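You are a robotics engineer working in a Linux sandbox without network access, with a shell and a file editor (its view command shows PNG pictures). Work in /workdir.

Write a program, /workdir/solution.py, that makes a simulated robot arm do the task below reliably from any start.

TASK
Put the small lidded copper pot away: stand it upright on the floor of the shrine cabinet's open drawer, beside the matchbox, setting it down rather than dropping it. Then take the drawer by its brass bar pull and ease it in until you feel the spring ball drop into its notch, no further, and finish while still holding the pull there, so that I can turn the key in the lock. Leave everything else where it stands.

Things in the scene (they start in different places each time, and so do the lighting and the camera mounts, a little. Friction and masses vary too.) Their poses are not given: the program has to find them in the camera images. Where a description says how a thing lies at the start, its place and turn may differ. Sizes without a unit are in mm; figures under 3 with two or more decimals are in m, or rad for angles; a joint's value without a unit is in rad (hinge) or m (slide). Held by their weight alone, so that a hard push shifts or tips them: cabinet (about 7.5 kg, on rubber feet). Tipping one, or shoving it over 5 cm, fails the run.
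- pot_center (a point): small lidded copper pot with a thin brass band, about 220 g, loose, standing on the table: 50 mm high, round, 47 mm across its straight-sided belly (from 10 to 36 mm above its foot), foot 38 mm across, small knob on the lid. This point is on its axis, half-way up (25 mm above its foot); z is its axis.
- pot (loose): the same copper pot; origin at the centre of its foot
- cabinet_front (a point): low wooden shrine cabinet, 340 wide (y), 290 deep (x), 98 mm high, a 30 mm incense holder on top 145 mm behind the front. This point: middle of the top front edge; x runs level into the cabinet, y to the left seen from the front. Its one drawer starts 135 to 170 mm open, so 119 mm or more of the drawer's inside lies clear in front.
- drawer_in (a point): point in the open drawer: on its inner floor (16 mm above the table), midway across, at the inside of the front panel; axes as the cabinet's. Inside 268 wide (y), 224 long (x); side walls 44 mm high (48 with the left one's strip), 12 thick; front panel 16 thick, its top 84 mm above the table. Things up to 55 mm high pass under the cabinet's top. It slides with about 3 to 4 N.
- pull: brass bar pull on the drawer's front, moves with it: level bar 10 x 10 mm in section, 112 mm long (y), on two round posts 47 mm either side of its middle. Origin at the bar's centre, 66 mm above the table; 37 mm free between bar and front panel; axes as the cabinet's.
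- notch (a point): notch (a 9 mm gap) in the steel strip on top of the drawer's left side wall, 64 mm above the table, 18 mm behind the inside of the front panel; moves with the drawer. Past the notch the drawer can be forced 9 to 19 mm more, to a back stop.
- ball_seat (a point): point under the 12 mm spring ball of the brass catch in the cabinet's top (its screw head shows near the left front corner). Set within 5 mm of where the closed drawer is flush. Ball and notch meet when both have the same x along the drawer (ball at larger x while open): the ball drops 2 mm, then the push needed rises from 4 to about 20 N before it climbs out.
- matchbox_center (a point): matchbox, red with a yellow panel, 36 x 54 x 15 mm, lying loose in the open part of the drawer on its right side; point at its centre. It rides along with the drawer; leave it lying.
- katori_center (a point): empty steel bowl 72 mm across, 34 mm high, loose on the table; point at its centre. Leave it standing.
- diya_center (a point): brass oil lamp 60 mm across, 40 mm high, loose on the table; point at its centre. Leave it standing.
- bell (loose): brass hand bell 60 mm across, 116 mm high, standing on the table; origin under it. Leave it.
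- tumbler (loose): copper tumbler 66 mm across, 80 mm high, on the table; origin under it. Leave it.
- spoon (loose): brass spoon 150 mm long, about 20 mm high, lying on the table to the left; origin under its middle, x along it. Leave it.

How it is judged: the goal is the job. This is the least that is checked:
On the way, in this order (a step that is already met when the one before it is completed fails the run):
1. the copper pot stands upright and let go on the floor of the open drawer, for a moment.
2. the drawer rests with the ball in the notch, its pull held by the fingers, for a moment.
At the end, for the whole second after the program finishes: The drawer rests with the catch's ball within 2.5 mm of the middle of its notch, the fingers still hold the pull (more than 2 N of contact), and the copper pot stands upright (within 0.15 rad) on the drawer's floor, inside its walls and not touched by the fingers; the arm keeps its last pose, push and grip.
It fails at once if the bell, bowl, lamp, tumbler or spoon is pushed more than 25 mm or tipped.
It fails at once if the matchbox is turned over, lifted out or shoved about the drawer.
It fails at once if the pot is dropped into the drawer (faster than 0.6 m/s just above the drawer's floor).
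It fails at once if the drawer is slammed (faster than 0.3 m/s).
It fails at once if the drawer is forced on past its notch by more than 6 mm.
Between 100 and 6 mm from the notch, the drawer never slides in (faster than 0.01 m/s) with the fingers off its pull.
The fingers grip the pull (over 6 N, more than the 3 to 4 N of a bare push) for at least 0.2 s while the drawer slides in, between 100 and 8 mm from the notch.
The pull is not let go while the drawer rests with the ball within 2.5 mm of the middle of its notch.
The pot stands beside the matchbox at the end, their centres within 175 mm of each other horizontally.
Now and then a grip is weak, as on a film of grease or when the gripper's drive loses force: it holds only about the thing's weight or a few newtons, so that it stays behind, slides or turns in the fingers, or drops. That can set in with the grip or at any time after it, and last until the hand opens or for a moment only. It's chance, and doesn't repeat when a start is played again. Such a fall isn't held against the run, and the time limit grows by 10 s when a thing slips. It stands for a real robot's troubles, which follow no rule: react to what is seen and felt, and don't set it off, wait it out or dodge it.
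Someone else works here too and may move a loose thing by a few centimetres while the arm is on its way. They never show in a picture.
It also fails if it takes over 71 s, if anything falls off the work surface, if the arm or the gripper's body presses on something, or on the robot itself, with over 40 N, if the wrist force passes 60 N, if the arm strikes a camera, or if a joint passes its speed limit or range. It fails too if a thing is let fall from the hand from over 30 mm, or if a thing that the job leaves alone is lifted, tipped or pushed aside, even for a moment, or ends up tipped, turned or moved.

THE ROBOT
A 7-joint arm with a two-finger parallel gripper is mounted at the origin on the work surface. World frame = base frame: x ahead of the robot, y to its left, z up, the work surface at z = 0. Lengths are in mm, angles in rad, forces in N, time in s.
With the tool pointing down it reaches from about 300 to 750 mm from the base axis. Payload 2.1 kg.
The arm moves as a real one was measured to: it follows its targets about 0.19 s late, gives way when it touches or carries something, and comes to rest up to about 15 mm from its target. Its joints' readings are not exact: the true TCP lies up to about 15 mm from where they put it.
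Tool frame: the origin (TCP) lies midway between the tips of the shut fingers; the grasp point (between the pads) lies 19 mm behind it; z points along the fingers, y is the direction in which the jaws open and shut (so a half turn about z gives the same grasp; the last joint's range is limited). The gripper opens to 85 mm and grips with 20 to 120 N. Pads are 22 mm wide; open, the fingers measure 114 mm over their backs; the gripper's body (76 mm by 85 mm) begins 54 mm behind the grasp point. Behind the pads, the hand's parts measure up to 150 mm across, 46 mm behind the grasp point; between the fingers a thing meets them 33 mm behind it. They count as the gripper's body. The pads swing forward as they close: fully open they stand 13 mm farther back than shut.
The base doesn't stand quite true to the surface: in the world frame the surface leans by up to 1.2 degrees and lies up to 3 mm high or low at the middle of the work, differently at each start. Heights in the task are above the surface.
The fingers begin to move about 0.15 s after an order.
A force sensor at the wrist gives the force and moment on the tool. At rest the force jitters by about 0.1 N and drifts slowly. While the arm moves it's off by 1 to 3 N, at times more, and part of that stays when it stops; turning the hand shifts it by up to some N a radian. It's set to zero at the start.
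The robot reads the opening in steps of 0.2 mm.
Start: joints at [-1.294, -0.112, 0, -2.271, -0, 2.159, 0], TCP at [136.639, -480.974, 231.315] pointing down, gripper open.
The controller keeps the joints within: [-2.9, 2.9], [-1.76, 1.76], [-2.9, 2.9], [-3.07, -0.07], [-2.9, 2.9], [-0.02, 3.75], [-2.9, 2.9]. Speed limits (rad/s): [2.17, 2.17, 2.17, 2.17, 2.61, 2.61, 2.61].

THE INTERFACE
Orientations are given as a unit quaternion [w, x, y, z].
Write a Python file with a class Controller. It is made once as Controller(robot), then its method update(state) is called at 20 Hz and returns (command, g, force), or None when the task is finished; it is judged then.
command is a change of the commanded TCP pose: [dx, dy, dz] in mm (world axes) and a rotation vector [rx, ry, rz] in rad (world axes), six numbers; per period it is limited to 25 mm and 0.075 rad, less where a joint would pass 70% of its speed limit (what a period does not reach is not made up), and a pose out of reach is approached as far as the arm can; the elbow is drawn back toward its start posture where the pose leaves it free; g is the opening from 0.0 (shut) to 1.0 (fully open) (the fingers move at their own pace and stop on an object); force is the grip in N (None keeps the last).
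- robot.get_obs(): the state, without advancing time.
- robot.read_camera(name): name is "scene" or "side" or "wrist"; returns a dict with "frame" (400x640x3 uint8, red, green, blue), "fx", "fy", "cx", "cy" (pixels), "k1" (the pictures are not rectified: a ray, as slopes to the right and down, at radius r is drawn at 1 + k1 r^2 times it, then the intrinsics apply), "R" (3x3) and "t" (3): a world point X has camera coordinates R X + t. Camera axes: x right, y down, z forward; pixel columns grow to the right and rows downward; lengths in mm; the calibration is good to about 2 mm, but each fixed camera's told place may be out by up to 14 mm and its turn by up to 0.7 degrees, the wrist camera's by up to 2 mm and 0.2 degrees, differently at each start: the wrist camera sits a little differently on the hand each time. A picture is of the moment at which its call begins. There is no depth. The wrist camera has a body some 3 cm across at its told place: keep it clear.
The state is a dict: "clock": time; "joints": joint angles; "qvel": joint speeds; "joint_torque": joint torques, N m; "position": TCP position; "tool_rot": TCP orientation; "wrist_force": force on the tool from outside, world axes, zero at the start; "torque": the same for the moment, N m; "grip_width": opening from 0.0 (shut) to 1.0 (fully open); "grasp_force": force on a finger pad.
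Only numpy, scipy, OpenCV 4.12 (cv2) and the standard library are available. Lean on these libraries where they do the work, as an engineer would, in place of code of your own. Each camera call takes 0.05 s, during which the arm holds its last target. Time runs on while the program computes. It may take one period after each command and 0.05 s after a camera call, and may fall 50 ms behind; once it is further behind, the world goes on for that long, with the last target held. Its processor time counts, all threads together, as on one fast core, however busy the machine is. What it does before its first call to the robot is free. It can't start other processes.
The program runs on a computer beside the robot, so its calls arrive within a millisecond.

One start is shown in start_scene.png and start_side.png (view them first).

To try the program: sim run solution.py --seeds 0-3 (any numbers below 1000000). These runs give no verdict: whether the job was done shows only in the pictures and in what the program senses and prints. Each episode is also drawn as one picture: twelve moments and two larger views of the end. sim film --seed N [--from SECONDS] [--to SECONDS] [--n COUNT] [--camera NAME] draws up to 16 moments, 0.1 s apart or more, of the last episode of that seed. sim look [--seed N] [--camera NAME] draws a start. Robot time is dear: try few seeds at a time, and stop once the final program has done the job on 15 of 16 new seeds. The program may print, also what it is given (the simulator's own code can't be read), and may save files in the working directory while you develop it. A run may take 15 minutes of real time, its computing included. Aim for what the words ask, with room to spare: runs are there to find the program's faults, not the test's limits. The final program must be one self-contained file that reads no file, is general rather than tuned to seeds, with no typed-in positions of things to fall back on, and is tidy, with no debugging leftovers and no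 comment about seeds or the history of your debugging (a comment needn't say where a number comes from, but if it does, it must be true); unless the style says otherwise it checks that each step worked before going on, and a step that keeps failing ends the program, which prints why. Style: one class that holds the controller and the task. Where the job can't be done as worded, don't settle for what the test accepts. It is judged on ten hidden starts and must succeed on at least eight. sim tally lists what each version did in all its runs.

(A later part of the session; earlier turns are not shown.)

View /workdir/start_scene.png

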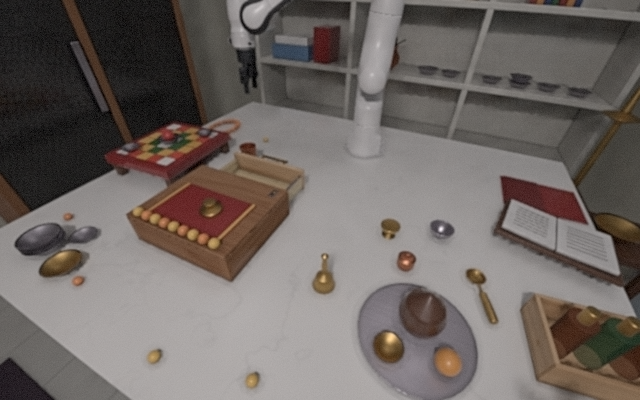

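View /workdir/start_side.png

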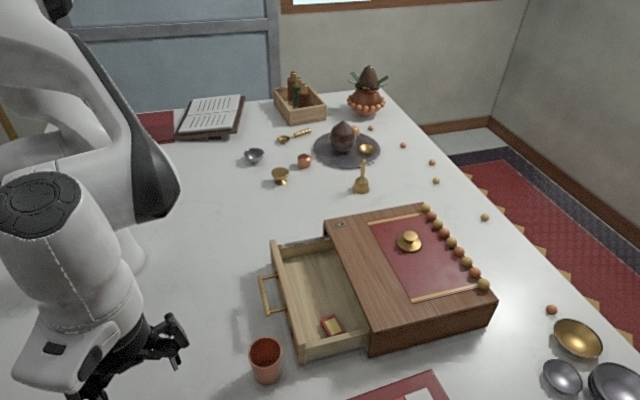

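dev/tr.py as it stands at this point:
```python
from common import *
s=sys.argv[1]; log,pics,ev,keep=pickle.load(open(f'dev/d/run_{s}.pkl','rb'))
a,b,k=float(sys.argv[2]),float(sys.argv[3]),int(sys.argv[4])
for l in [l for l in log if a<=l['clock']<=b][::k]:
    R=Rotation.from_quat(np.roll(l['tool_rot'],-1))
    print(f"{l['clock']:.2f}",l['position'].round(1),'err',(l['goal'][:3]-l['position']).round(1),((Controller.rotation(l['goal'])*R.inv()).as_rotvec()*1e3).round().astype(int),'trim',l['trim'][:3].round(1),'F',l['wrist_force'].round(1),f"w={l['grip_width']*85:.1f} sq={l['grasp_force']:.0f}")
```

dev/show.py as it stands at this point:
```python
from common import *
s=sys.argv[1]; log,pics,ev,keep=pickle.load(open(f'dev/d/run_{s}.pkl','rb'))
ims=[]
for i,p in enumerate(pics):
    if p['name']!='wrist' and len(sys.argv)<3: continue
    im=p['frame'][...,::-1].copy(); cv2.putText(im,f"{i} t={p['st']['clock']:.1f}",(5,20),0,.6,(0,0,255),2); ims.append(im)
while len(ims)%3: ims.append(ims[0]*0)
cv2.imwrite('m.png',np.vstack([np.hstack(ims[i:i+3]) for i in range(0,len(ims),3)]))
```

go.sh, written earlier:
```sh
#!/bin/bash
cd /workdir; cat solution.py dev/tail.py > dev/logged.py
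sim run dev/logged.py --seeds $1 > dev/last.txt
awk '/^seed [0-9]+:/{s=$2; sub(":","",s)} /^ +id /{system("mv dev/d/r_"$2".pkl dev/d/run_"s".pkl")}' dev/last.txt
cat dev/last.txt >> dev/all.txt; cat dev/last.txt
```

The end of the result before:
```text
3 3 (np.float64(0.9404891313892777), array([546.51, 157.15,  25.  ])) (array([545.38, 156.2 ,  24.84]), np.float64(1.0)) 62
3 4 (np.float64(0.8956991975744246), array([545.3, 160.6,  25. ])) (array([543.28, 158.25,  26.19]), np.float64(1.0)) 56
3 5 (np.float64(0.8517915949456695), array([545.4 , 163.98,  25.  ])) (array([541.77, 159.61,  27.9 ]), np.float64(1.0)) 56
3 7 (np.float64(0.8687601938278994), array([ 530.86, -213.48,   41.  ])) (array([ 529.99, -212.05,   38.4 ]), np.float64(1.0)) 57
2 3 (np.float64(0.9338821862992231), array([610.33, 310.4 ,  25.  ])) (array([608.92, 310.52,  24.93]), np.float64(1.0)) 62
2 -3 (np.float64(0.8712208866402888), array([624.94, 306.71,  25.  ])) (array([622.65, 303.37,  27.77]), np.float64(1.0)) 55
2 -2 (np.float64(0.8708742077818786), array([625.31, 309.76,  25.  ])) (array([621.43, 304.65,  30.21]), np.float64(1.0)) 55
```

```bash
cd /workdir; dev/go.sh 4-7 | grep -v -E "likely|spot_dr|drawn"; python3 dev/tr.py 5 7 22 4
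```

```text
seed 4: ran (39.38 s, 0.23 s of it while the program computed)
  peaks (forces smoothed over 0.04 s; joint_speed as a share of its limit): {'wrist_N': 11.96, 'joint_speed': 0.44}
  printed:
      3.1 fit_drawer -> [ 496.6  -163.01    4.41   -0.14  152.93] 
      3.1 find_matchbox -> [ 97.41 -97.53] 
      6.1 fit_pot -> (array([693.63, 165.78,  25.16]), np.float64(1.0)) 
      6.1 free_yaw -> -0.16539193429981225 
      8.1 fit_pot -> (array([691.83, 168.46,  29.  ]), np.float64(1.0)) 
     10.4 fit_pot -> (array([690.2 , 170.13,  30.93]), np.float64(1.0)) 
     14.8 pick_pot -> True p=[689.9 169.9 152.2] w=45.3 sq=42
    touch 2.368931719621145
     23.3 fit_pot -> (array([ 565.31, -170.12,   44.82]), np.float64(1.0)) 
     23.3 place_pot -> True p=[ 565.1 -171.   139.1] w=72.1 sq=0
     26.8 fit_drawer -> [ 499.98 -158.84    7.15   -0.14  151.88] 
     29.9 take_pull -> None p=[ 457.7 -152.8   64.4] w=8.7 sq=42
    left -3.13145517046803
     38.0 ease_in -> None p=[ 612.1 -173.2   64.1] w=8.7 sq=43
    Done at 38.0 s: the pot is in the drawer and the ball in its notch.
    id 169.492
seed 5: ran (39.38 s, 0.23 s of it while the program computed)
  peaks (forces smoothed over 0.04 s; joint_speed as a share of its limit): {'wrist_N': 12.54, 'joint_speed': 0.44}
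  printed:
      3.5 fit_drawer -> [471.8  -44.08  -1.64  -0.09 139.79] 
      3.5 find_matchbox -> [ 76.51 -97.81] 
      6.2 fit_pot -> (array([475.7 , 229.14,  24.5 ]), np.float64(1.0)) 
      6.2 free_yaw -> 1.648900160476726 
      8.0 fit_pot -> (array([473.84, 228.67,  24.41]), np.float64(1.0)) 
      9.3 fit_pot -> (array([472.82, 231.03,  25.31]), np.float64(0.9814814814814815)) 
     12.9 pick_pot -> True p=[475.7 229.4 139.2] w=45.3 sq=43
    touch -2.277236409046509
     22.3 fit_pot -> (array([547.13, -47.38,  36.61]), np.float64(1.0)) 
     22.3 place_pot -> True p=[539.4 -48.7 132.9] w=72.1 sq=0
     25.4 fit_drawer -> [475.96 -40.66  -2.    -0.08 136.14] 
     30.0 take_pull -> None p=[435.3 -37.3  53.8] w=8.9 sq=43
    left -3.877266876195449
     38.0 ease_in -> None p=[573.7 -48.   54.9] w=8.9 sq=44
    Done at 38.0 s: the pot is in the drawer and the ball in its notch.
    id 232.529
seed 6: ran (40.72 s, 0.22 s of it while the program computed)
  peaks (forces smoothed over 0.04 s; joint_speed as a share of its limit): {'wrist_N': 12.09, 'joint_speed': 0.43}
  printed:
      2.9 fit_drawer -> [ 413.06 -232.85    7.35   -0.06  165.41] 
      2.9 find_matchbox -> [104.16 -95.17] 
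      6.1 fit_pot -> (array([570.15, 275.65,  27.54]), np.float64(1.0)) 
      6.1 free_yaw -> 0.35033529112134953 
      8.0 fit_pot -> (array([567.02, 277.22,  34.06]), np.float64(1.0)) 
     10.2 fit_pot -> (array([565.41, 278.28,  35.26]), np.float64(1.0)) 
     13.4 pick_pot -> True p=[567.3 277.4 150.4] w=45.1 sq=42
    touch 4.698937016647058
     22.8 fit_pot -> (array([ 482.87, -230.86,   47.99]), np.float64(1.0)) 
     22.8 place_pot -> True p=[ 482.4 -231.8  142.2] w=72.1 sq=0
     26.2 fit_drawer -> [ 416.95 -230.      9.01   -0.05  159.37] 
     31.0 take_pull -> None p=[ 375.8 -228.1   65.2] w=8.7 sq=43
    left -3.427183565962764
     39.4 ease_in -> None p=[ 537.6 -235.8   64.3] w=8.7 sq=43
    Done at 39.4 s: the pot is in the drawer and the ball in its notch.
    id 185.724
seed 7: ran (36.67 s, 0.22 s of it while the program computed)
  peaks (forces smoothed over 0.04 s; joint_speed as a share of its limit): {'wrist_N': 12.12, 'joint_speed': 0.43}
  printed:
      3.2 fit_drawer -> [ 505.45 -148.97   -0.17   -0.11  152.22] 
      3.2 find_matchbox -> [ 77.26 -90.07] 
      6.0 fit_pot -> (array([361.48, 228.11,  25.1 ]), np.float64(1.0)) 
      6.0 free_yaw -> 0.262945850478153 
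      7.6 fit_pot -> (array([359.51, 230.25,  27.96]), np.float64(1.0)) 
      9.2 fit_pot -> (array([358.78, 231.61,  28.11]), np.float64(1.0)) 
     13.5 pick_pot -> True p=[357.7 232.7 143.5] w=45.5 sq=42
    touch 0.9482799049734076
     22.4 fit_pot -> (array([ 579.22, -149.01,   38.86]), np.float64(1.0)) 
     22.4 place_pot -> True p=[ 571.9 -146.   134.9] w=72.1 sq=0
     25.5 fit_drawer -> [ 507.76 -145.05    2.02   -0.1   150.92] 
     28.6 take_pull -> None p=[ 465.5 -141.    59.2] w=8.7 sq=43
    left 8.254387299968727
     35.3 ease_in -> None p=[ 608.  -154.1   61.6] w=8.7 sq=45
    Done at 35.3 s: the pot is in the drawer and the ball in its notch.
    id 201.137
4 run
7.03 [479.3 239.2 225.5] err [ -4.7  -4.7 -29.8] [ -5  -5 260] trim [6.8 0.6 5.6] F [ 0.6 -3.  -0.2] w=85.0 sq=0
7.22 [479.7 236.2 202.2] err [ -4.6  -4.2 -27.8] [ -6  -6 251] trim [6.8 0.6 5.6] F [-0.2 -3.5  0.2] w=85.0 sq=0
7.42 [480.5 232.3 180.3] err [ -5.   -2.1 -22.3] [ -7  -7 201] trim [6.8 0.6 5.6] F [ 0.3 -4.1  0.3] w=85.0 sq=0
7.62 [480.8 229.5 162.6] err [ -5.2  -0.3 -12.8] [ -8  -8 110] trim [6.8 0.6 5.6] F [ 0.6 -4.  -0.7] w=85.0 sq=0
7.83 [480.7 228.7 152.5] err [-5.   0.4 -3. ] [-9 -8 13] trim [6.8 0.6 5.6] F [ 0.7 -3.6 -0.7] w=85.0 sq=0
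8.03 [481.  228.9 151. ] err [-5.3  0.2 -2.2] [ -9  -7 -13] trim [4.8 0.7 5.2] F [ 1.2 -3.2 -0.1] w=85.0 sq=0
8.28 [480.4 229.9 150. ] err [ -5.   -0.9 -15.7] [ -7  -5 -19] trim [2.2 0.4 5.3] F [ 1.1 -3.1  0.2] w=79.5 sq=0
8.47 [477.4 229.4 141.3] err [ -2.6  -0.5 -31.8] [ -3   1 -15] trim [0.6 0.2 5.3] F [ 1.2 -3.2  0.8] w=72.1 sq=0
8.68 [473.3 229.2 119.1] err [  0.9  -0.4 -34.6] [ 1  3 -3] trim [0.8 0.1 5.3] F [ 1.2 -3.2 -0. ] w=72.1 sq=0
8.88 [471.1 228.8  92.5] err [  2.7  -0.1 -22.4] [3 1 1] trim [2.3 0.  5.2] F [ 1.  -3.3  0.3] w=72.1 sq=0
9.07 [471.3 228.5  73.8] err [ 2.5  0.1 -4.4] [ 2 -2  3] trim [2.7 0.  5.2] F [ 0.8 -3.5 -0.4] w=72.1 sq=0
9.28 [471.7 228.1  69.4] err [ 2.1  0.6 -0.5] [ 3 -2  4] trim [3.6 0.2 5.2] F [ 0.9 -3.5  0.3] w=72.1 sq=0
9.53 [472.6 228.5  69.6] err [  1.1   0.6 -11.3] [2 1 3] trim [4.4 0.4 5.2] F [ 0.7 -3.5  0.2] w=72.1 sq=0
9.72 [473.7 229.   65.4] err [ -0.4   0.8 -25.5] [1 5 3] trim [4.6 0.3 5.1] F [ 1.5 -3.2  0.5] w=72.1 sq=0
9.93 [473.3 229.6  49.3] err [ -0.3   0.9 -27.8] [-1  3  3] trim [4.6 0.2 5.1] F [ 1.  -2.9  0.4] w=72.1 sq=0
10.12 [471.3 229.6  28.7] err [  1.5   1.4 -17.9] [-1 -2  2] trim [5.2 0.4 5.1] F [ 1.  -3.2  0.1] w=72.1 sq=0
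10.32 [470.  229.7  14.6] err [ 2.9  1.3 -4.2] [ 0 -6  2] trim [5.5 0.5 5.1] F [ 0.8 -3.3 -0.3] w=72.1 sq=0
10.53 [471.6 230.5  11.8] err [ 1.3  0.6 -1.4] [ 0 -5  1] trim [6.2 0.8 4.5] F [ 0.7 -3.3  0. ] w=72.1 sq=0
10.72 [473.  230.9  12.5] err [-0.2  0.1 -2.2] [ 0 -2  1] trim [6.3 0.9 3.5] F [ 1.  -3.4  0.1] w=72.1 sq=0
10.93 [473.4 231.1  12.2] err [-0.6 -0.  -1.9] [1 1 0] trim [6.1 0.9 2.4] F [ 0.6 -3.4  0.1] w=72.1 sq=0
11.18 [473.4 231.   10.9] err [-0.6  0.  -0.6] [ 2  1 -1] trim [6.1 0.9 2.4] F [ 0.8 -3.4 -0.1] w=72.1 sq=0
11.38 [473.8 231.   10.8] err [-1.   0.1 -0.5] [ 2  3 -1] trim [6.1 0.9 2.4] F [ 0.4 -3.8  3.7] w=45.3 sq=40
11.57 [474.4 231.3  10.9] err [-1.6 -0.2  3.8] [ 2  4 -1] trim [5.4 0.8 2.4] F [ 0.3 -3.7  1.8] w=45.3 sq=43
11.78 [474.4 231.2  11.3] err [-1.6 -0.2 20.9] [ 3  4 -1] trim [4.6 0.7 2.4] F [ 0.7 -3.4 -2.9] w=45.3 sq=43
11.97 [474.2 230.6  20.1] err [-1.4  0.4 38.1] [ 4  0 -3] trim [3.9 0.8 2.4] F [ 0.9 -3.2 -3.3] w=45.3 sq=43
12.18 [475.9 230.   44.3] err [-3.   1.1 43.5] [ 2 -1 -2] trim [2.6 1.2 2.4] F [ 1.3 -3.8 -2.3] w=45.3 sq=43
12.38 [476.3 229.6  75.4] err [-3.4  1.4 40.8] [1 1 0] trim [0.8 1.8 2.4] F [ 1.5 -3.7 -2.1] w=45.3 sq=43
12.57 [475.7 229.  105.7] err [-2.8  2.1 32.8] [2 0 1] trim [-0.7  2.8  2.4] F [ 0.5 -3.5 -2.3] w=45.3 sq=43
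12.78 [476.4 229.3 130.6] err [-3.5  1.7 19.2] [ 1 -1  3] trim [-2.5  3.8  2.4] F [ 1.1 -3.6 -1.5] w=45.3 sq=43
12.97 [474.6 229.8 144.7] err [-0.8 -2.4  5.7] [  0   0 -21] trim [-2.9  4.   2.4] F [ 0.4 -3.6 -2.2] w=45.3 sq=43
13.18 [473.8 229.6 147.4] err [  3.7 -17.5   2.9] [  -2    0 -100] trim [-2.9  4.   2.4] F [ 0.7 -2.8 -2.7] w=45.3 sq=43
13.38 [473.6 218.1 145. ] err [ 10.  -30.6   5.3] [   0   -6 -176] trim [-2.9  4.   2.4] F [ 0.2 -2.3 -2.5] w=45.3 sq=43
13.57 [479.5 193.9 144.2] err [ 11.9 -38.1   6.1] [   0   -6 -233] trim [-2.9  4.   2.4] F [-0.4 -3.  -2.2] w=45.3 sq=43
13.78 [487.6 161.7 144.6] err [ 12.7 -41.8   5.7] [   0   -6 -270] trim [-2.9  4.   2.4] F [-0.1 -3.3 -2.3] w=45.3 sq=43
13.97 [495.9 125.5 145. ] err [ 13.7 -43.4   5.3] [   0   -6 -289] trim [-2.9  4.   2.4] F [ 0.1 -2.9 -2.7] w=45.3 sq=43
14.18 [503.9  87.3 145.2] err [ 14.9 -42.5   5.1] [  -1   -5 -289] trim [-2.9  4.   2.4] F [-0.9 -2.  -2.2] w=45.3 sq=43
14.38 [511.   50.2 145.8] err [ 16.2 -39.5   4.5] [  -1   -3 -269] trim [-2.9  4.   2.4] F [-0.4 -3.3 -3.2] w=45.3 sq=43
14.57 [519.7  16.2 146.4] err [ 14.5 -33.9   3.9] [   0   -3 -231] trim [-2.9  4.   2.4] F [-0.2 -3.  -1.8] w=45.3 sq=43
14.78 [526.9 -13.1 146.5] err [ 12.4 -24.9   3.8] [   0   -5 -173] trim [-2.9  4.   2.4] F [-0.7 -2.3 -2.5] w=45.3 sq=43
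14.97 [532.2 -34.4 146.2] err [  9.5 -13.1   4.1] [  0  -6 -97] trim [-2.9  4.   2.4] F [-0.4 -2.2 -2. ] w=45.3 sq=43
15.18 [535.4 -45.8 145.7] err [ 6.3 -2.1  4.6] [  1  -7 -26] trim [-2.9  4.   2.4] F [-1.1 -2.1 -2.4] w=45.3 sq=43
15.38 [536.4 -48.1 145.4] err [5.4 0.1 4.9] [ 1 -7 -8] trim [-0.7  4.   4.3] F [-1.  -1.7 -2.8] w=45.3 sq=43
15.57 [538.  -46.8 146.7] err [ 3.8 -1.2  3.6] [ 0 -5 -2] trim [1.6 3.7 6.5] F [-1.2 -1.4 -2.6] w=45.3 sq=43
15.78 [540.5 -46.7 149.2] err [ 1.2 -1.3  1.1] [-1 -1  1] trim [2.7 3.  7.6] F [-0.9 -1.7 -2.5] w=45.3 sq=43
15.97 [541.9 -47.3 150.7] err [-0.2 -0.6 -0.4] [-3  1  3] trim [2.8 2.5 7.6] F [-1.1 -1.8 -2.3] w=45.3 sq=43
16.23 [542.2 -47.5 150.6] err [-0.5 -0.4 -9.5] [-4  0  3] trim [2.6 2.3 7.6] F [-1.1 -1.8 -2.4] w=45.3 sq=43
16.43 [541.6 -47.4 145.1] err [  0.1  -0.5 -26.4] [-4  1  3] trim [2.5 2.  7.6] F [-0.7 -1.7 -1.7] w=45.3 sq=43
16.62 [540.1 -47.8 126.1] err [  1.6  -0.2 -34.8] [-1  2  1] trim [3.1 1.8 7.6] F [-1.2 -1.6 -2.3] w=45.3 sq=43
16.82 [539.2 -48.1  98.4] err [  2.5   0.2 -31.5] [ 4 -1 -2] trim [4.2 1.9 7.6] F [-1.5 -1.9 -2.6] w=45.3 sq=43
17.02 [539.6 -48.1  71.9] err [  2.2   0.1 -18.3] [ 4 -3 -2] trim [5.5 2.  7.6] F [-1.1 -1.2 -1.8] w=45.3 sq=43
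17.23 [539.7 -48.2  54.4] err [ 2.   0.3 -1.4] [ 3 -4 -1] trim [5.7 2.  7.6] F [-0.8 -1.7 -3.2] w=45.3 sq=43
17.43 [540.  -48.3  50.8] err [1.8 0.4 0.9] [ 2 -3 -1] trim [6.5 2.1 8.1] F [-1.  -1.6 -2.2] w=45.3 sq=43
17.62 [540.8 -48.   51. ] err [ 1.   0.  -4.2] [0 0 0] trim [7.1 2.2 8.1] F [-1.1 -1.7 -2.6] w=45.3 sq=43
17.82 [541.4 -47.6  49.6] err [ 0.3 -0.4 -7.9] [-1  3  0] trim [7.4 2.1 8.1] F [-1.3 -1.6 -2.4] w=45.3 sq=43
18.02 [541.1 -47.5  44.7] err [ 0.6 -0.5 -8. ] [-2  2  0] trim [7.6 1.9 8.1] F [-0.7 -1.4 -2.1] w=45.3 sq=43
18.23 [540.5 -47.4  39.1] err [ 1.2 -0.5 -7.4] [-3  0  0] trim [8.1 1.6 8.1] F [-1.3 -1.7 -2.3] w=45.3 sq=43
18.43 [540.4 -47.4  34.1] err [ 1.3 -0.6 -7.4] [-3 -1  0] trim [8.9 1.3 8.1] F [-1.  -1.7 -2.4] w=45.3 sq=43
18.62 [541.5 -47.4  29.5] err [ 0.2 -0.6 -7.8] [-3 -1  0] trim [9.2 1.  8.1] F [-1.4 -1.5 -2.4] w=45.3 sq=43
18.82 [543.  -47.5  24.6] err [-1.3 -0.5 -7.9] [-4 -1  0] trim [8.9 0.7 8.1] F [-1.1 -1.6 -2.3] w=45.3 sq=43
19.02 [544.9 -47.7  22.7] err [ -3.2  -0.2 -11. ] [-4  1  1] trim [7.6 0.6 8.1] F [-1.8 -1.6  1.2] w=45.3 sq=43
19.23 [545.5 -47.7  22.7] err [ -3.7  -0.2 -10.9] [-4  2  1] trim [7.6 0.6 8.1] F [-2.9 -1.7  3.8] w=45.3 sq=43
19.43 [545.5 -47.7  22.6] err [ -3.7  -0.2 -10.9] [-5  2  1] trim [7.6 0.6 8.1] F [-2.9 -1.8  4. ] w=45.3 sq=43
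19.62 [545.9 -47.6  18.9] err [-4.1 -0.4 -7.2] [-5  4  1] trim [7.6 0.6 8.1] F [-1.1 -1.2 -0.3] w=71.4 sq=0
19.82 [546.1 -47.4  16.8] err [-4.4 -0.6 -4.1] [-6  3  1] trim [7.  0.5 8. ] F [-0.9 -1.7  0. ] w=72.1 sq=0
20.02 [547.  -47.4  17.5] err [-5.3 -0.6 15.1] [-6  5  1] trim [4.5 0.2 8. ] F [-0.9 -1.7 -0.1] w=72.1 sq=0
20.23 [548.5 -48.1  29. ] err [-6.8  0.2 38.8] [ 1  7 -5] trim [1.4 0.1 8. ] F [-1.3 -1.6 -1.3] w=72.1 sq=0
20.43 [548.5 -47.4  61.2] err [-6.8 -0.6 43.4] [ 5  5 -3] trim [-1.7 -0.   8. ] F [-1.  -1.7 -0.8] w=72.1 sq=0
20.62 [545.9 -46.4 102. ] err [-4.2 -1.5 27.6] [ 3  4 -1] trim [-4.5 -0.6  8. ] F [-1.2 -1.   0. ] w=72.1 sq=0
20.82 [542.2 -45.6 132.9] err [-0.5 -2.4  0.4] [ 0  2 -1] trim [-5.1 -1.1  8. ] F [-1.4 -2.1  0.5] w=72.1 sq=0
21.02 [540.3 -45.3 142.7] err [ 1.4 -2.6 -9.3] [ 0  2 -1] trim [-4.8 -1.8  6.5] F [-1.2 -1.7  0.8] w=72.1 sq=0
21.23 [539.8 -45.4 142.5] err [ 1.9 -2.6 -9.2] [ 1  0 -1] trim [-3.8 -3.1  3.3] F [-0.8 -1.7  0. ] w=72.1 sq=0
21.43 [539.4 -46.2 141.5] err [ 2.4 -1.8 -8.2] [ 1 -2  1] trim [-2.7 -4.3  0.2] F [-0.7 -1.8  0.2] w=72.1 sq=0
21.62 [538.2 -47.5 138.5] err [ 3.6 -0.4 -5.2] [ 0 -7  3] trim [-1.1 -4.8 -2.8] F [-1.  -1.5  0.1] w=72.1 sq=0
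21.82 [536.9 -48.3 135.4] err [ 4.8  0.3 -2. ] [  0 -13   5] trim [ 1.1 -4.7 -4.4] F [-0.6 -1.4  0.1] w=72.1 sq=0
```

```bash
cd /workdir; python3 dev/tr.py 7 28.2 35.4 2; python3 dev/show.py 7; for s in 4 5 6; do echo; python3 dev/tr.py $s 33 39 3 | cut -c1-28,80-; done
```

View /workdir/m.png

```text
28.22 [ 464.8 -141.    58.9] err [ 1.1 -0.   0.1] [ 0 -2  1] trim [ 3.5 -0.8  4.4] F [ 0.1 -0.6  0. ] w=36.0 sq=0
28.32 [ 464.9 -141.1   59. ] err [1. 0. 0.] [ 0 -2  1] trim [ 3.5 -0.8  4.4] F [ 0.1 -0.5 -0. ] w=30.2 sq=0
28.42 [ 465. -141.   59.] err [ 1. -0.  0.] [ 0 -2  1] trim [ 3.5 -0.8  4.4] F [ 0.2 -0.5 -0.1] w=15.3 sq=0
28.52 [ 465.4 -141.    59.1] err [ 0.6  0.  -0.1] [ 0  0 -1] trim [ 3.5 -0.8  4.4] F [ 0.9 -0.7 -1.2] w=8.7 sq=43
28.62 [ 465.6 -141.1   59.2] err [ 1.1 -0.1 -0.1] [ 0  1 -1] trim [ 3.5 -0.8  4.4] F [ 0.9 -0.6 -1.3] w=8.7 sq=43
28.72 [ 465.6 -141.    59.2] err [ 2.9 -0.2 -0.1] [ 0  1 -2] trim [ 3.5 -0.8  4.4] F [ 0.7 -0.9 -1.1] w=8.7 sq=43
28.82 [ 465.8 -141.1   59.2] err [ 5.4 -0.5 -0.2] [ 0  1 -2] trim [ 3.5 -0.8  4.4] F [-2.1 -0.3  0.4] w=8.7 sq=43
28.92 [ 465.8 -141.1   59.2] err [ 9.1 -0.8 -0.2] [-1 -4 -2] trim [ 3.5 -0.8  4.4] F [-2.4 -0.5 -0.6] w=8.7 sq=43
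29.02 [ 465.9 -141.2   59.2] err [13.7 -1.2 -0.2] [ -3 -11  -1] trim [ 3.5 -0.8  4.4] F [-4.5 -0.5  0.5] w=8.7 sq=43
29.12 [ 466.7 -141.3   59.2] err [18.  -1.6 -0.2] [ -5 -16  -2] trim [ 3.5 -0.8  4.4] F [-4.9  0.2  0.3] w=8.7 sq=43
29.22 [ 468.7 -141.5   59.3] err [20.9 -1.8 -0.3] [ -6 -19  -2] trim [ 3.5 -0.8  4.4] F [-5.5  0.1  0.3] w=8.7 sq=43
29.32 [ 471.9 -141.8   59.3] err [22.6 -2.  -0.3] [ -6 -21  -2] trim [ 3.5 -0.8  4.4] F [-5.8  0.1  0.6] w=8.7 sq=43
29.42 [ 476.  -142.2   59.4] err [23.6 -2.1 -0.4] [ -7 -22  -2] trim [ 3.5 -0.8  4.4] F [-5.7  0.4  0.6] w=8.7 sq=43
29.52 [ 480.5 -142.6   59.5] err [24.1 -2.2 -0.5] [ -7 -22  -2] trim [ 3.5 -0.8  4.4] F [-5.6  0.4  0.8] w=8.7 sq=43
29.62 [ 485.2 -143.    59.6] err [24.3 -2.2 -0.5] [ -7 -23  -2] trim [ 3.5 -0.8  4.4] F [-6.   0.2  0.9] w=8.7 sq=43
29.72 [ 490.  -143.4   59.6] err [24.5 -2.3 -0.6] [ -7 -23  -2] trim [ 3.5 -0.8  4.4] F [-6.1  0.2  0.5] w=8.7 sq=43
29.82 [ 494.9 -143.9   59.7] err [24.5 -2.3 -0.7] [ -8 -23  -1] trim [ 3.5 -0.8  4.4] F [-6.   0.3  0.6] w=8.7 sq=43
29.92 [ 499.8 -144.3   59.8] err [24.6 -2.3 -0.8] [ -8 -23  -1] trim [ 3.5 -0.8  4.4] F [-5.9  0.3  0.4] w=8.7 sq=43
30.02 [ 504.8 -144.8   59.9] err [24.6 -2.3 -0.9] [ -8 -23  -1] trim [ 3.5 -0.8  4.4] F [-5.9  0.4  0.6] w=8.7 sq=43
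30.12 [ 509.7 -145.3   60. ] err [24.7 -2.4 -0.9] [ -9 -23  -1] trim [ 3.5 -0.8  4.4] F [-5.8  0.6  0.6] w=8.7 sq=43
30.22 [ 514.7 -145.7   60. ] err [24.7 -2.4 -1. ] [ -9 -23  -1] trim [ 3.5 -0.8  4.4] F [-5.9  0.5  0.5] w=8.7 sq=43
30.32 [ 519.6 -146.2   60.1] err [24.7 -2.4 -1.1] [ -9 -23  -1] trim [ 3.5 -0.8  4.4] F [-6.1  0.6  1.2] w=8.7 sq=43
30.42 [ 524.6 -146.6   60.2] err [24.7 -2.4 -1.2] [-10 -23  -1] trim [ 3.5 -0.8  4.4] F [-6.1  1.   0.9] w=8.7 sq=43
30.52 [ 529.5 -147.1   60.3] err [24.8 -2.5 -1.3] [-10 -23  -1] trim [ 3.5 -0.8  4.4] F [-5.8  0.6  1. ] w=8.7 sq=43
30.62 [ 534.5 -147.5   60.4] err [24.8 -2.5 -1.3] [-11 -23  -1] trim [ 3.5 -0.8  4.4] F [-5.4  1.2  1.1] w=8.7 sq=43
30.72 [ 539.4 -148.    60.4] err [24.8 -2.5 -1.4] [-11 -23  -1] trim [ 3.5 -0.8  4.4] F [-6.1  0.8  1. ] w=8.7 sq=43
30.82 [ 544.4 -148.4   60.5] err [24.8 -2.6 -1.5] [-11 -22  -1] trim [ 3.5 -0.8  4.4] F [-6.   0.2  1.1] w=8.7 sq=43
30.92 [ 549.4 -148.9   60.6] err [24.8 -2.6 -1.6] [-11 -22  -1] trim [ 3.5 -0.8  4.4] F [-5.6  0.3  0.7] w=8.7 sq=43
31.02 [ 554.4 -149.3   60.7] err [24.8 -2.6 -1.7] [-11 -22  -1] trim [ 3.5 -0.8  4.4] F [-5.8  0.3  0.8] w=8.7 sq=43
31.12 [ 559.4 -149.7   60.8] err [24.8 -2.6 -1.8] [-11 -22  -1] trim [ 3.5 -0.8  4.4] F [-5.9  0.4  1.4] w=8.7 sq=43
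31.22 [ 564.4 -150.2   60.9] err [24.7 -2.7 -1.8] [-11 -22  -1] trim [ 3.5 -0.8  4.4] F [-6.2  0.6  0.9] w=8.7 sq=43
31.32 [ 569.4 -150.6   60.9] err [24.3 -2.7 -1.9] [-11 -22  -1] trim [ 3.5 -0.8  4.4] F [-6.   0.6  1. ] w=8.7 sq=43
31.42 [ 574.4 -151.1   61. ] err [23.1 -2.6 -2. ] [-11 -22  -1] trim [ 3.5 -0.8  4.4] F [-6.   0.5  1.5] w=8.7 sq=43
31.52 [ 579.2 -151.5   61.1] err [21.3 -2.5 -2.1] [-11 -22  -1] trim [ 3.5 -0.8  4.4] F [-5.8  0.4  1.2] w=8.7 sq=43
31.62 [ 583.7 -151.9   61.2] err [19.1 -2.3 -2.2] [-11 -22  -1] trim [ 3.5 -0.8  4.4] F [-5.8  0.2  1.4] w=8.7 sq=43
31.72 [ 587.7 -152.3   61.2] err [16.8 -2.1 -2.2] [-11 -21  -1] trim [ 3.5 -0.8  4.4] F [-5.4  0.3  1.5] w=8.7 sq=43
31.82 [ 591.1 -152.6   61.3] err [14.6 -1.9 -2.3] [-11 -20  -1] trim [ 3.5 -0.8  4.4] F [-5.1  0.4  1.4] w=8.7 sq=43
31.92 [ 593.9 -152.8   61.3] err [12.6 -1.7 -2.3] [-10 -19  -1] trim [ 3.5 -0.8  4.4] F [-5.   0.5  1.4] w=8.7 sq=43
32.02 [ 596.1 -153.    61.4] err [11.2 -1.6 -2.3] [-10 -18  -1] trim [ 3.5 -0.8  4.4] F [-4.9  0.4  1.5] w=8.7 sq=43
32.12 [ 597.8 -153.1   61.4] err [10.3 -1.6 -2.4] [-10 -17  -1] trim [ 3.5 -0.8  4.4] F [-4.6  0.4  1.6] w=8.7 sq=43
32.22 [ 599.2 -153.3   61.4] err [ 9.8 -1.5 -2.4] [-10 -16  -1] trim [ 3.5 -0.8  4.4] F [-4.7  0.4  1.5] w=8.7 sq=43
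32.32 [ 600.3 -153.3   61.4] err [ 9.5 -1.5 -2.4] [-10 -16  -2] trim [ 3.5 -0.8  4.4] F [-4.4  0.6  1.2] w=8.7 sq=43
32.42 [ 601.4 -153.5   61.4] err [ 9.1 -1.5 -2.4] [ -9 -15  -2] trim [ 3.5 -0.8  4.4] F [-3.6  0.3  1. ] w=8.7 sq=43
32.52 [ 604.  -153.7   61.5] err [ 7.3 -1.3 -2.5] [ -9 -13  -2] trim [ 3.5 -0.8  4.4] F [-0.6  0.  -1.3] w=8.7 sq=43
32.62 [ 607.7 -153.9   61.6] err [ 4.5 -1.2 -2.5] [ -8 -11  -2] trim [ 3.5 -0.8  4.4] F [-3.4 -0.7 -0.4] w=8.7 sq=43
32.72 [ 607.7 -153.9   61.6] err [ 5.3 -1.3 -2.5] [ -9 -12  -2] trim [ 3.5 -0.8  4.4] F [-3.8 -0.9  1.3] w=8.7 sq=43
32.82 [ 607.7 -153.9   61.6] err [ 6.  -1.3 -2.5] [ -9 -12  -2] trim [ 3.5 -0.8  4.4] F [-3.9 -1.   1.3] w=8.7 sq=43
32.92 [ 607.7 -153.9   61.6] err [ 6.8 -1.4 -2.5] [ -9 -12  -2] trim [ 3.5 -0.8  4.4] F [-4.2 -1.   1.3] w=8.7 sq=43
33.02 [ 607.7 -153.9   61.6] err [ 7.6 -1.5 -2.5] [ -9 -13  -2] trim [ 3.5 -0.8  4.4] F [-4.6 -1.1  1.6] w=8.7 sq=43
33.12 [ 607.7 -153.9   61.6] err [ 8.4 -1.6 -2.6] [ -9 -15  -2] trim [ 3.5 -0.8  4.4] F [-5.1 -1.2  1.6] w=8.7 sq=43
33.22 [ 607.7 -153.9   61.6] err [ 9.2 -1.6 -2.5] [-10 -16  -2] trim [ 3.5 -0.8  4.4] F [-5.4 -1.1  1.7] w=8.7 sq=43
33.32 [ 607.8 -153.9   61.6] err [10.  -1.7 -2.6] [-10 -18  -2] trim [ 3.5 -0.8  4.4] F [-5.6 -1.2  1.9] w=8.7 sq=43
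33.42 [ 607.8 -153.9   61.6] err [10.7 -1.8 -2.6] [-11 -19  -2] trim [ 3.5 -0.8  4.4] F [-5.8 -0.9  1.8] w=8.7 sq=43
33.52 [ 607.8 -153.9   61.6] err [11.5 -1.8 -2.6] [-11 -21  -1] trim [ 3.5 -0.8  4.4] F [-6.4 -1.1  2. ] w=8.7 sq=43
33.62 [ 607.8 -153.9   61.6] err [12.3 -1.9 -2.6] [-11 -22  -1] trim [ 3.5 -0.8  4.4] F [-6.8 -1.1  2.2] w=8.7 sq=43
33.72 [ 607.8 -153.9   61.6] err [13.1 -2.  -2.6] [-12 -24  -1] trim [ 3.5 -0.8  4.4] F [-7.2 -0.8  2.1] w=8.7 sq=43
33.82 [ 607.9 -154.    61.6] err [13.8 -2.  -2.6] [-12 -25  -1] trim [ 3.5 -0.8  4.4] F [-7.6 -1.   2.3] w=8.7 sq=43
33.92 [ 607.9 -154.    61.6] err [14.6 -2.1 -2.6] [-13 -27  -1] trim [ 3.5 -0.8  4.4] F [-7.9 -0.8  2.4] w=8.7 sq=44
34.02 [ 607.9 -154.    61.6] err [15.4 -2.2 -2.6] [-13 -29  -1] trim [ 3.5 -0.8  4.4] F [-8.3 -0.7  2.4] w=8.7 sq=44
34.12 [ 607.9 -154.    61.6] err [16.2 -2.2 -2.6] [-13 -30  -1] trim [ 3.5 -0.8  4.4] F [-8.7 -0.6  2.8] w=8.7 sq=44
34.22 [ 607.9 -154.    61.6] err [17.  -2.3 -2.6] [-14 -32  -1] trim [ 3.5 -0.8  4.4] F [-9.  -0.5  2.8] w=8.7 sq=44
34.32 [ 607.9 -154.    61.6] err [17.7 -2.4 -2.6] [-14 -33  -1] trim [ 3.5 -0.8  4.4] F [-9.2 -0.5  2.8] w=8.7 sq=44
34.42 [ 608.  -154.    61.6] err [18.5 -2.4 -2.6] [-14 -35  -1] trim [ 3.5 -0.8  4.4] F [-9.5 -0.2  2.9] w=8.7 sq=44
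34.52 [ 608.  -154.    61.6] err [19.3 -2.5 -2.6] [-15 -37  -1] trim [ 3.5 -0.8  4.4] F [-9.9 -0.2  3. ] w=8.7 sq=44
34.62 [ 608.  -154.1   61.6] err [20.1 -2.6 -2.6] [-15 -38  -1] trim [ 3.5 -0.8  4.4] F [-10.3  -0.    3.2] w=8.7 sq=44
34.72 [ 608.  -154.1   61.6] err [20.9 -2.6 -2.6] [-15 -40  -1] trim [ 3.5 -0.8  4.4] F [-10.5   0.2   3.3] w=8.7 sq=44
34.82 [ 608.  -154.1   61.6] err [21.2 -2.6 -2.6] [-16 -42  -1] trim [ 3.5 -0.8  4.4] F [-11.1   0.2   3.4] w=8.7 sq=44
34.92 [ 608.  -154.1   61.6] err [21.2 -2.6 -2.6] [-16 -43  -1] trim [ 3.5 -0.8  4.4] F [-11.3   0.2   3.4] w=8.7 sq=45
35.02 [ 608.  -154.1   61.6] err [21.2 -2.6 -2.6] [-16 -44  -1] trim [ 3.5 -0.8  4.4] F [-11.4   0.3   3.4] w=8.7 sq=45
35.12 [ 608.  -154.1   61.6] err [21.2 -2.6 -2.6] [-16 -45  -1] trim [ 3.5 -0.8  4.4] F [-11.4   0.2   3.5] w=8.7 sq=45
35.22 [ 608.  -154.1   61.6] err [21.2 -2.6 -2.6] [-16 -45  -1] trim [ 3.5 -0.8  4.4] F [-11.4   0.3   3.5] w=8.7 sq=45
35.32 [ 608.  -154.1   61.6] err [21.2 -2.6 -2.6] [-16 -45  -1] trim [ 3.5 -0.8  4.4] F [-11.4   0.2   3.5] w=8.7 sq=45

33.03 [ 576.8 -168.6   64.2]  4.6] F [-6.3  2.6  0.3] w=8.7 sq=43
33.18 [ 582.5 -169.4   64.2]  4.6] F [-6.   2.9  0.5] w=8.7 sq=43
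33.33 [ 586.8 -169.9   64.1]  4.6] F [-5.5  2.5  0.6] w=8.7 sq=43
33.48 [ 589.9 -170.3   64.1]  4.6] F [-5.7  2.8  0.4] w=8.7 sq=43
33.63 [ 592.  -170.6   64.1]  4.6] F [-5.4  2.6  0.4] w=8.7 sq=43
33.78 [ 593.6 -170.8   64.1]  4.6] F [-4.9  2.6  0.4] w=8.7 sq=43
33.93 [ 595.  -171.    64.1]  4.6] F [-5.   2.7  0.2] w=8.7 sq=43
34.08 [ 596.2 -171.1   64.1]  4.6] F [-5.   2.4  0.1] w=8.7 sq=43
34.23 [ 597.5 -171.3   64.1]  4.6] F [-5.3  2.6  0.4] w=8.7 sq=43
34.38 [ 598.7 -171.5   64.1]  4.6] F [-4.9  2.3  0.1] w=8.7 sq=43
34.53 [ 599.9 -171.6   64.1]  4.6] F [-5.4  2.5  0.4] w=8.7 sq=43
34.68 [ 601.1 -171.8   64.1]  4.6] F [-4.7  2.5  0.3] w=8.7 sq=43
34.83 [ 602.3 -171.9   64.1]  4.6] F [-5.3  2.7  0.3] w=8.7 sq=43
34.98 [ 603.5 -172.1   64.1]  4.6] F [-4.8  2.2  0.1] w=8.7 sq=43
35.13 [ 604.7 -172.2   64.1]  4.6] F [-5.2  2.6  0.3] w=8.7 sq=43
35.28 [ 606.4 -172.4   64.1]  4.6] F [-2.8  2.1 -1.3] w=8.7 sq=42
35.43 [ 611.9 -173.1   64. ]  4.6] F [-6.3  0.9  3.5] w=8.7 sq=43
35.58 [ 611.8 -173.1   64.1]  4.6] F [-4.4  1.4  0. ] w=8.7 sq=43
35.73 [ 611.9 -173.1   64.1]  4.6] F [-4.8  1.4  0. ] w=8.7 sq=43
35.88 [ 611.9 -173.1   64.1]  4.6] F [-5.4  1.3  0.3] w=8.7 sq=43
36.03 [ 611.9 -173.1   64.1]  4.6] F [-5.8  1.3  0.3] w=8.7 sq=43
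36.18 [ 611.9 -173.1   64.1]  4.6] F [-6.6  1.5  0.6] w=8.7 sq=43
36.33 [ 611.9 -173.1   64.1]  4.6] F [-7.   1.6  0.7] w=8.7 sq=43
36.48 [ 611.9 -173.1   64.1]  4.6] F [-7.6  1.6  1. ] w=8.7 sq=43
36.63 [ 612.  -173.1   64.1]  4.6] F [-8.2  1.7  1.1] w=8.7 sq=43
36.78 [ 612.  -173.1   64.1]  4.6] F [-8.5  1.8  1.4] w=8.7 sq=43
36.93 [ 612.  -173.1   64.1]  4.6] F [-9.3  1.9  1.3] w=8.7 sq=43
37.08 [ 612.  -173.2   64.1]  4.6] F [-9.8  2.1  1.4] w=8.7 sq=43
37.23 [ 612.1 -173.2   64.1]  4.6] F [-10.5   2.1   1.6] w=8.7 sq=43
37.38 [ 612.1 -173.2   64.2]  4.6] F [-11.    2.2   1.8] w=8.7 sq=43
37.53 [ 612.1 -173.2   64.1]  4.6] F [-11.4   2.3   2.1] w=8.7 sq=43
37.68 [ 612.1 -173.2   64.2]  4.6] F [-11.8   2.4   2.2] w=8.7 sq=43
37.83 [ 612.1 -173.2   64.1]  4.6] F [-11.9   2.4   2.3] w=8.7 sq=43
37.98 [ 612.1 -173.2   64.1]  4.6] F [-11.9   2.4   2.3] w=8.7 sq=43

33.02 [548.3 -46.   54.7] er F [-4.5  0.7  1.6] w=8.9 sq=43
33.17 [551.1 -46.2  54.7] er F [-3.9  0.5  1.5] w=8.9 sq=43
33.33 [553.  -46.4  54.7] er F [-3.8  0.6  1.5] w=8.9 sq=43
33.48 [554.5 -46.5  54.7] er F [-4.1  0.5  1.5] w=8.9 sq=43
33.62 [555.9 -46.6  54.7] er F [-3.7  0.4  1.5] w=8.9 sq=43
33.77 [557.1 -46.7  54.7] er F [-3.8  0.3  1.5] w=8.9 sq=43
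33.92 [558.4 -46.8  54.7] er F [-3.8  0.3  1.3] w=8.9 sq=43
34.08 [559.6 -46.9  54.8] er F [-3.8  0.7  1.4] w=8.9 sq=43
34.23 [560.8 -46.9  54.8] er F [-3.7  0.6  1.6] w=8.9 sq=43
34.38 [561.9 -47.   54.8] er F [-3.9  0.6  1.5] w=8.9 sq=43
34.52 [563.2 -47.1  54.8] er F [-4.   0.6  1.4] w=8.9 sq=43
34.67 [564.4 -47.2  54.8] er F [-4.   0.6  1.3] w=8.9 sq=43
34.83 [565.6 -47.3  54.8] er F [-4.   0.3  1.5] w=8.9 sq=43
34.98 [566.8 -47.4  54.8] er F [-3.6  0.9  1.2] w=8.9 sq=43
35.12 [569.8 -47.6  54.8] er F [-0.2  0.4 -0.9] w=8.9 sq=43
35.27 [573.5 -47.8  54.8] er F [-3.1 -0.   1.4] w=8.9 sq=43
35.42 [573.5 -47.8  54.8] er F [-3.2  0.1  1.3] w=8.9 sq=43
35.58 [573.5 -47.8  54.9] er F [-3.8 -0.1  1.3] w=8.9 sq=43
35.73 [573.5 -47.9  54.9] er F [-4.1 -0.1  1.6] w=8.9 sq=43
35.88 [573.5 -47.8  54.9] er F [-4.7 -0.1  1.7] w=8.9 sq=43
36.02 [573.5 -47.9  54.9] er F [-5.2 -0.2  1.8] w=8.9 sq=43
36.17 [573.5 -47.9  54.9] er F [-5.7 -0.3  2. ] w=8.9 sq=43
36.33 [573.6 -47.9  54.9] er F [-6.3 -0.5  2.5] w=8.9 sq=43
36.48 [573.6 -47.9  54.9] er F [-6.9 -0.7  2.6] w=8.9 sq=43
36.62 [573.6 -47.9  54.9] er F [-7.5 -0.8  2.8] w=8.9 sq=43
36.77 [573.6 -47.9  54.9] er F [-7.9 -0.8  2.8] w=8.9 sq=43
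36.92 [573.6 -47.9  54.9] er F [-8.5 -0.8  3.1] w=8.9 sq=43
37.08 [573.7 -47.9  54.9] er F [-8.9 -0.8  3. ] w=8.9 sq=44
37.23 [573.7 -47.9  54.9] er F [-9.6 -0.8  3.4] w=8.9 sq=44
37.38 [573.7 -48.   54.9] er F [-10.2  -0.6   3.5] w=8.9 sq=44
37.52 [573.7 -48.   54.9] er F [-10.7  -0.7   3.9] w=8.9 sq=44
37.67 [573.7 -48.   54.9] er F [-11.2  -0.8   3.9] w=8.9 sq=44
37.83 [573.7 -48.   54.9] er F [-11.   -0.7   3.7] w=8.9 sq=44
37.98 [573.7 -48.   54.9] er F [-10.9  -0.6   3.9] w=8.9 sq=44

33.02 [ 448.9 -231.6   64.8]  2.4] F [-5.6  1.   0.8] w=8.7 sq=43
33.17 [ 456.4 -232.    64.7]  2.4] F [-5.8  0.5  1.1] w=8.7 sq=43
33.32 [ 463.8 -232.3   64.7]  2.4] F [-5.8  0.8  0.8] w=8.7 sq=43
33.47 [ 471.2 -232.7   64.6]  2.4] F [-5.7  0.7  0.7] w=8.7 sq=43
33.62 [ 478.6 -233.    64.6]  2.4] F [-6.   0.7  0.6] w=8.7 sq=43
33.77 [ 486.  -233.4   64.5]  2.4] F [-5.4  1.1  0.4] w=8.7 sq=43
33.92 [ 493.4 -233.7   64.5]  2.4] F [-5.6  1.   0.8] w=8.7 sq=43
34.07 [ 500.3 -234.    64.5]  2.4] F [-5.1  0.9  0.8] w=8.7 sq=43
34.22 [ 506.2 -234.3   64.4]  2.4] F [-5.   0.6  0.6] w=8.7 sq=43
34.37 [ 510.8 -234.5   64.4]  2.4] F [-4.4  0.8  0.6] w=8.7 sq=43
34.52 [ 514.1 -234.7   64.4]  2.4] F [-4.3  0.8  0.4] w=8.7 sq=43
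34.67 [ 516.3 -234.8   64.3]  2.4] F [-3.9  1.1  0.4] w=8.7 sq=43
34.82 [ 517.9 -234.8   64.3]  2.4] F [-4.2  0.8  0.4] w=8.7 sq=43
34.97 [ 519.3 -234.9   64.3]  2.4] F [-4.2  0.8  0.5] w=8.7 sq=43
35.12 [ 520.6 -235.    64.3]  2.4] F [-3.8  0.8  0.5] w=8.7 sq=43
35.27 [ 521.9 -235.    64.3]  2.4] F [-4.   0.7  0.4] w=8.7 sq=43
35.42 [ 523.1 -235.1   64.3]  2.4] F [-4.1  0.8  0.5] w=8.7 sq=43
35.57 [ 524.3 -235.1   64.3]  2.4] F [-3.7  0.7  0.2] w=8.7 sq=43
35.72 [ 525.6 -235.2   64.3]  2.4] F [-4.   0.6  0.5] w=8.7 sq=43
35.87 [ 526.8 -235.2   64.3]  2.4] F [-3.8  0.7  0.3] w=8.7 sq=43
36.02 [ 528.  -235.3   64.3]  2.4] F [-4.   0.7  0.5] w=8.7 sq=43
36.17 [ 529.2 -235.3   64.2]  2.4] F [-4.   0.6  0.5] w=8.7 sq=43
36.32 [ 530.5 -235.4   64.2]  2.4] F [-4.   0.6  0.1] w=8.7 sq=43
36.47 [ 533.5 -235.5   64.2]  2.4] F [-0.4 -0.2 -2.1] w=8.7 sq=42
36.62 [ 537.2 -235.7   64.2]  2.4] F [-3.1  0.1  0.5] w=8.7 sq=43
36.77 [ 537.2 -235.7   64.2]  2.4] F [-3.2  0.2  0.3] w=8.7 sq=43
36.92 [ 537.3 -235.7   64.2]  2.4] F [-3.5  0.5  0.3] w=8.7 sq=43
37.07 [ 537.3 -235.7   64.2]  2.4] F [-4.1  0.5  0.5] w=8.7 sq=43
37.22 [ 537.3 -235.7   64.2]  2.4] F [-4.6  0.5  0.6] w=8.7 sq=43
37.37 [ 537.3 -235.7   64.2]  2.4] F [-5.1  0.4  0.6] w=8.7 sq=43
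37.52 [ 537.3 -235.7   64.2]  2.4] F [-5.8  0.5  0.9] w=8.7 sq=43
37.67 [ 537.4 -235.7   64.2]  2.4] F [-6.5  0.5  1.1] w=8.7 sq=43
37.82 [ 537.4 -235.7   64.2]  2.4] F [-6.9  0.4  1.1] w=8.7 sq=43
37.97 [ 537.4 -235.7   64.2]  2.4] F [-7.5  0.6  1.6] w=8.7 sq=43
38.12 [ 537.5 -235.7   64.2]  2.4] F [-8.1  0.7  1.6] w=8.7 sq=43
38.27 [ 537.5 -235.7   64.2]  2.4] F [-8.5  0.7  1.6] w=8.7 sq=43
38.42 [ 537.5 -235.7   64.3]  2.4] F [-9.2  0.7  2. ] w=8.7 sq=43
38.57 [ 537.5 -235.8   64.3]  2.4] F [-9.6  0.8  2.1] w=8.7 sq=43
38.72 [ 537.6 -235.8   64.3]  2.4] F [-10.2   0.8   2.4] w=8.7 sq=43
38.87 [ 537.6 -235.8   64.3]  2.4] F [-10.7   0.8   2.4] w=8.7 sq=43
```

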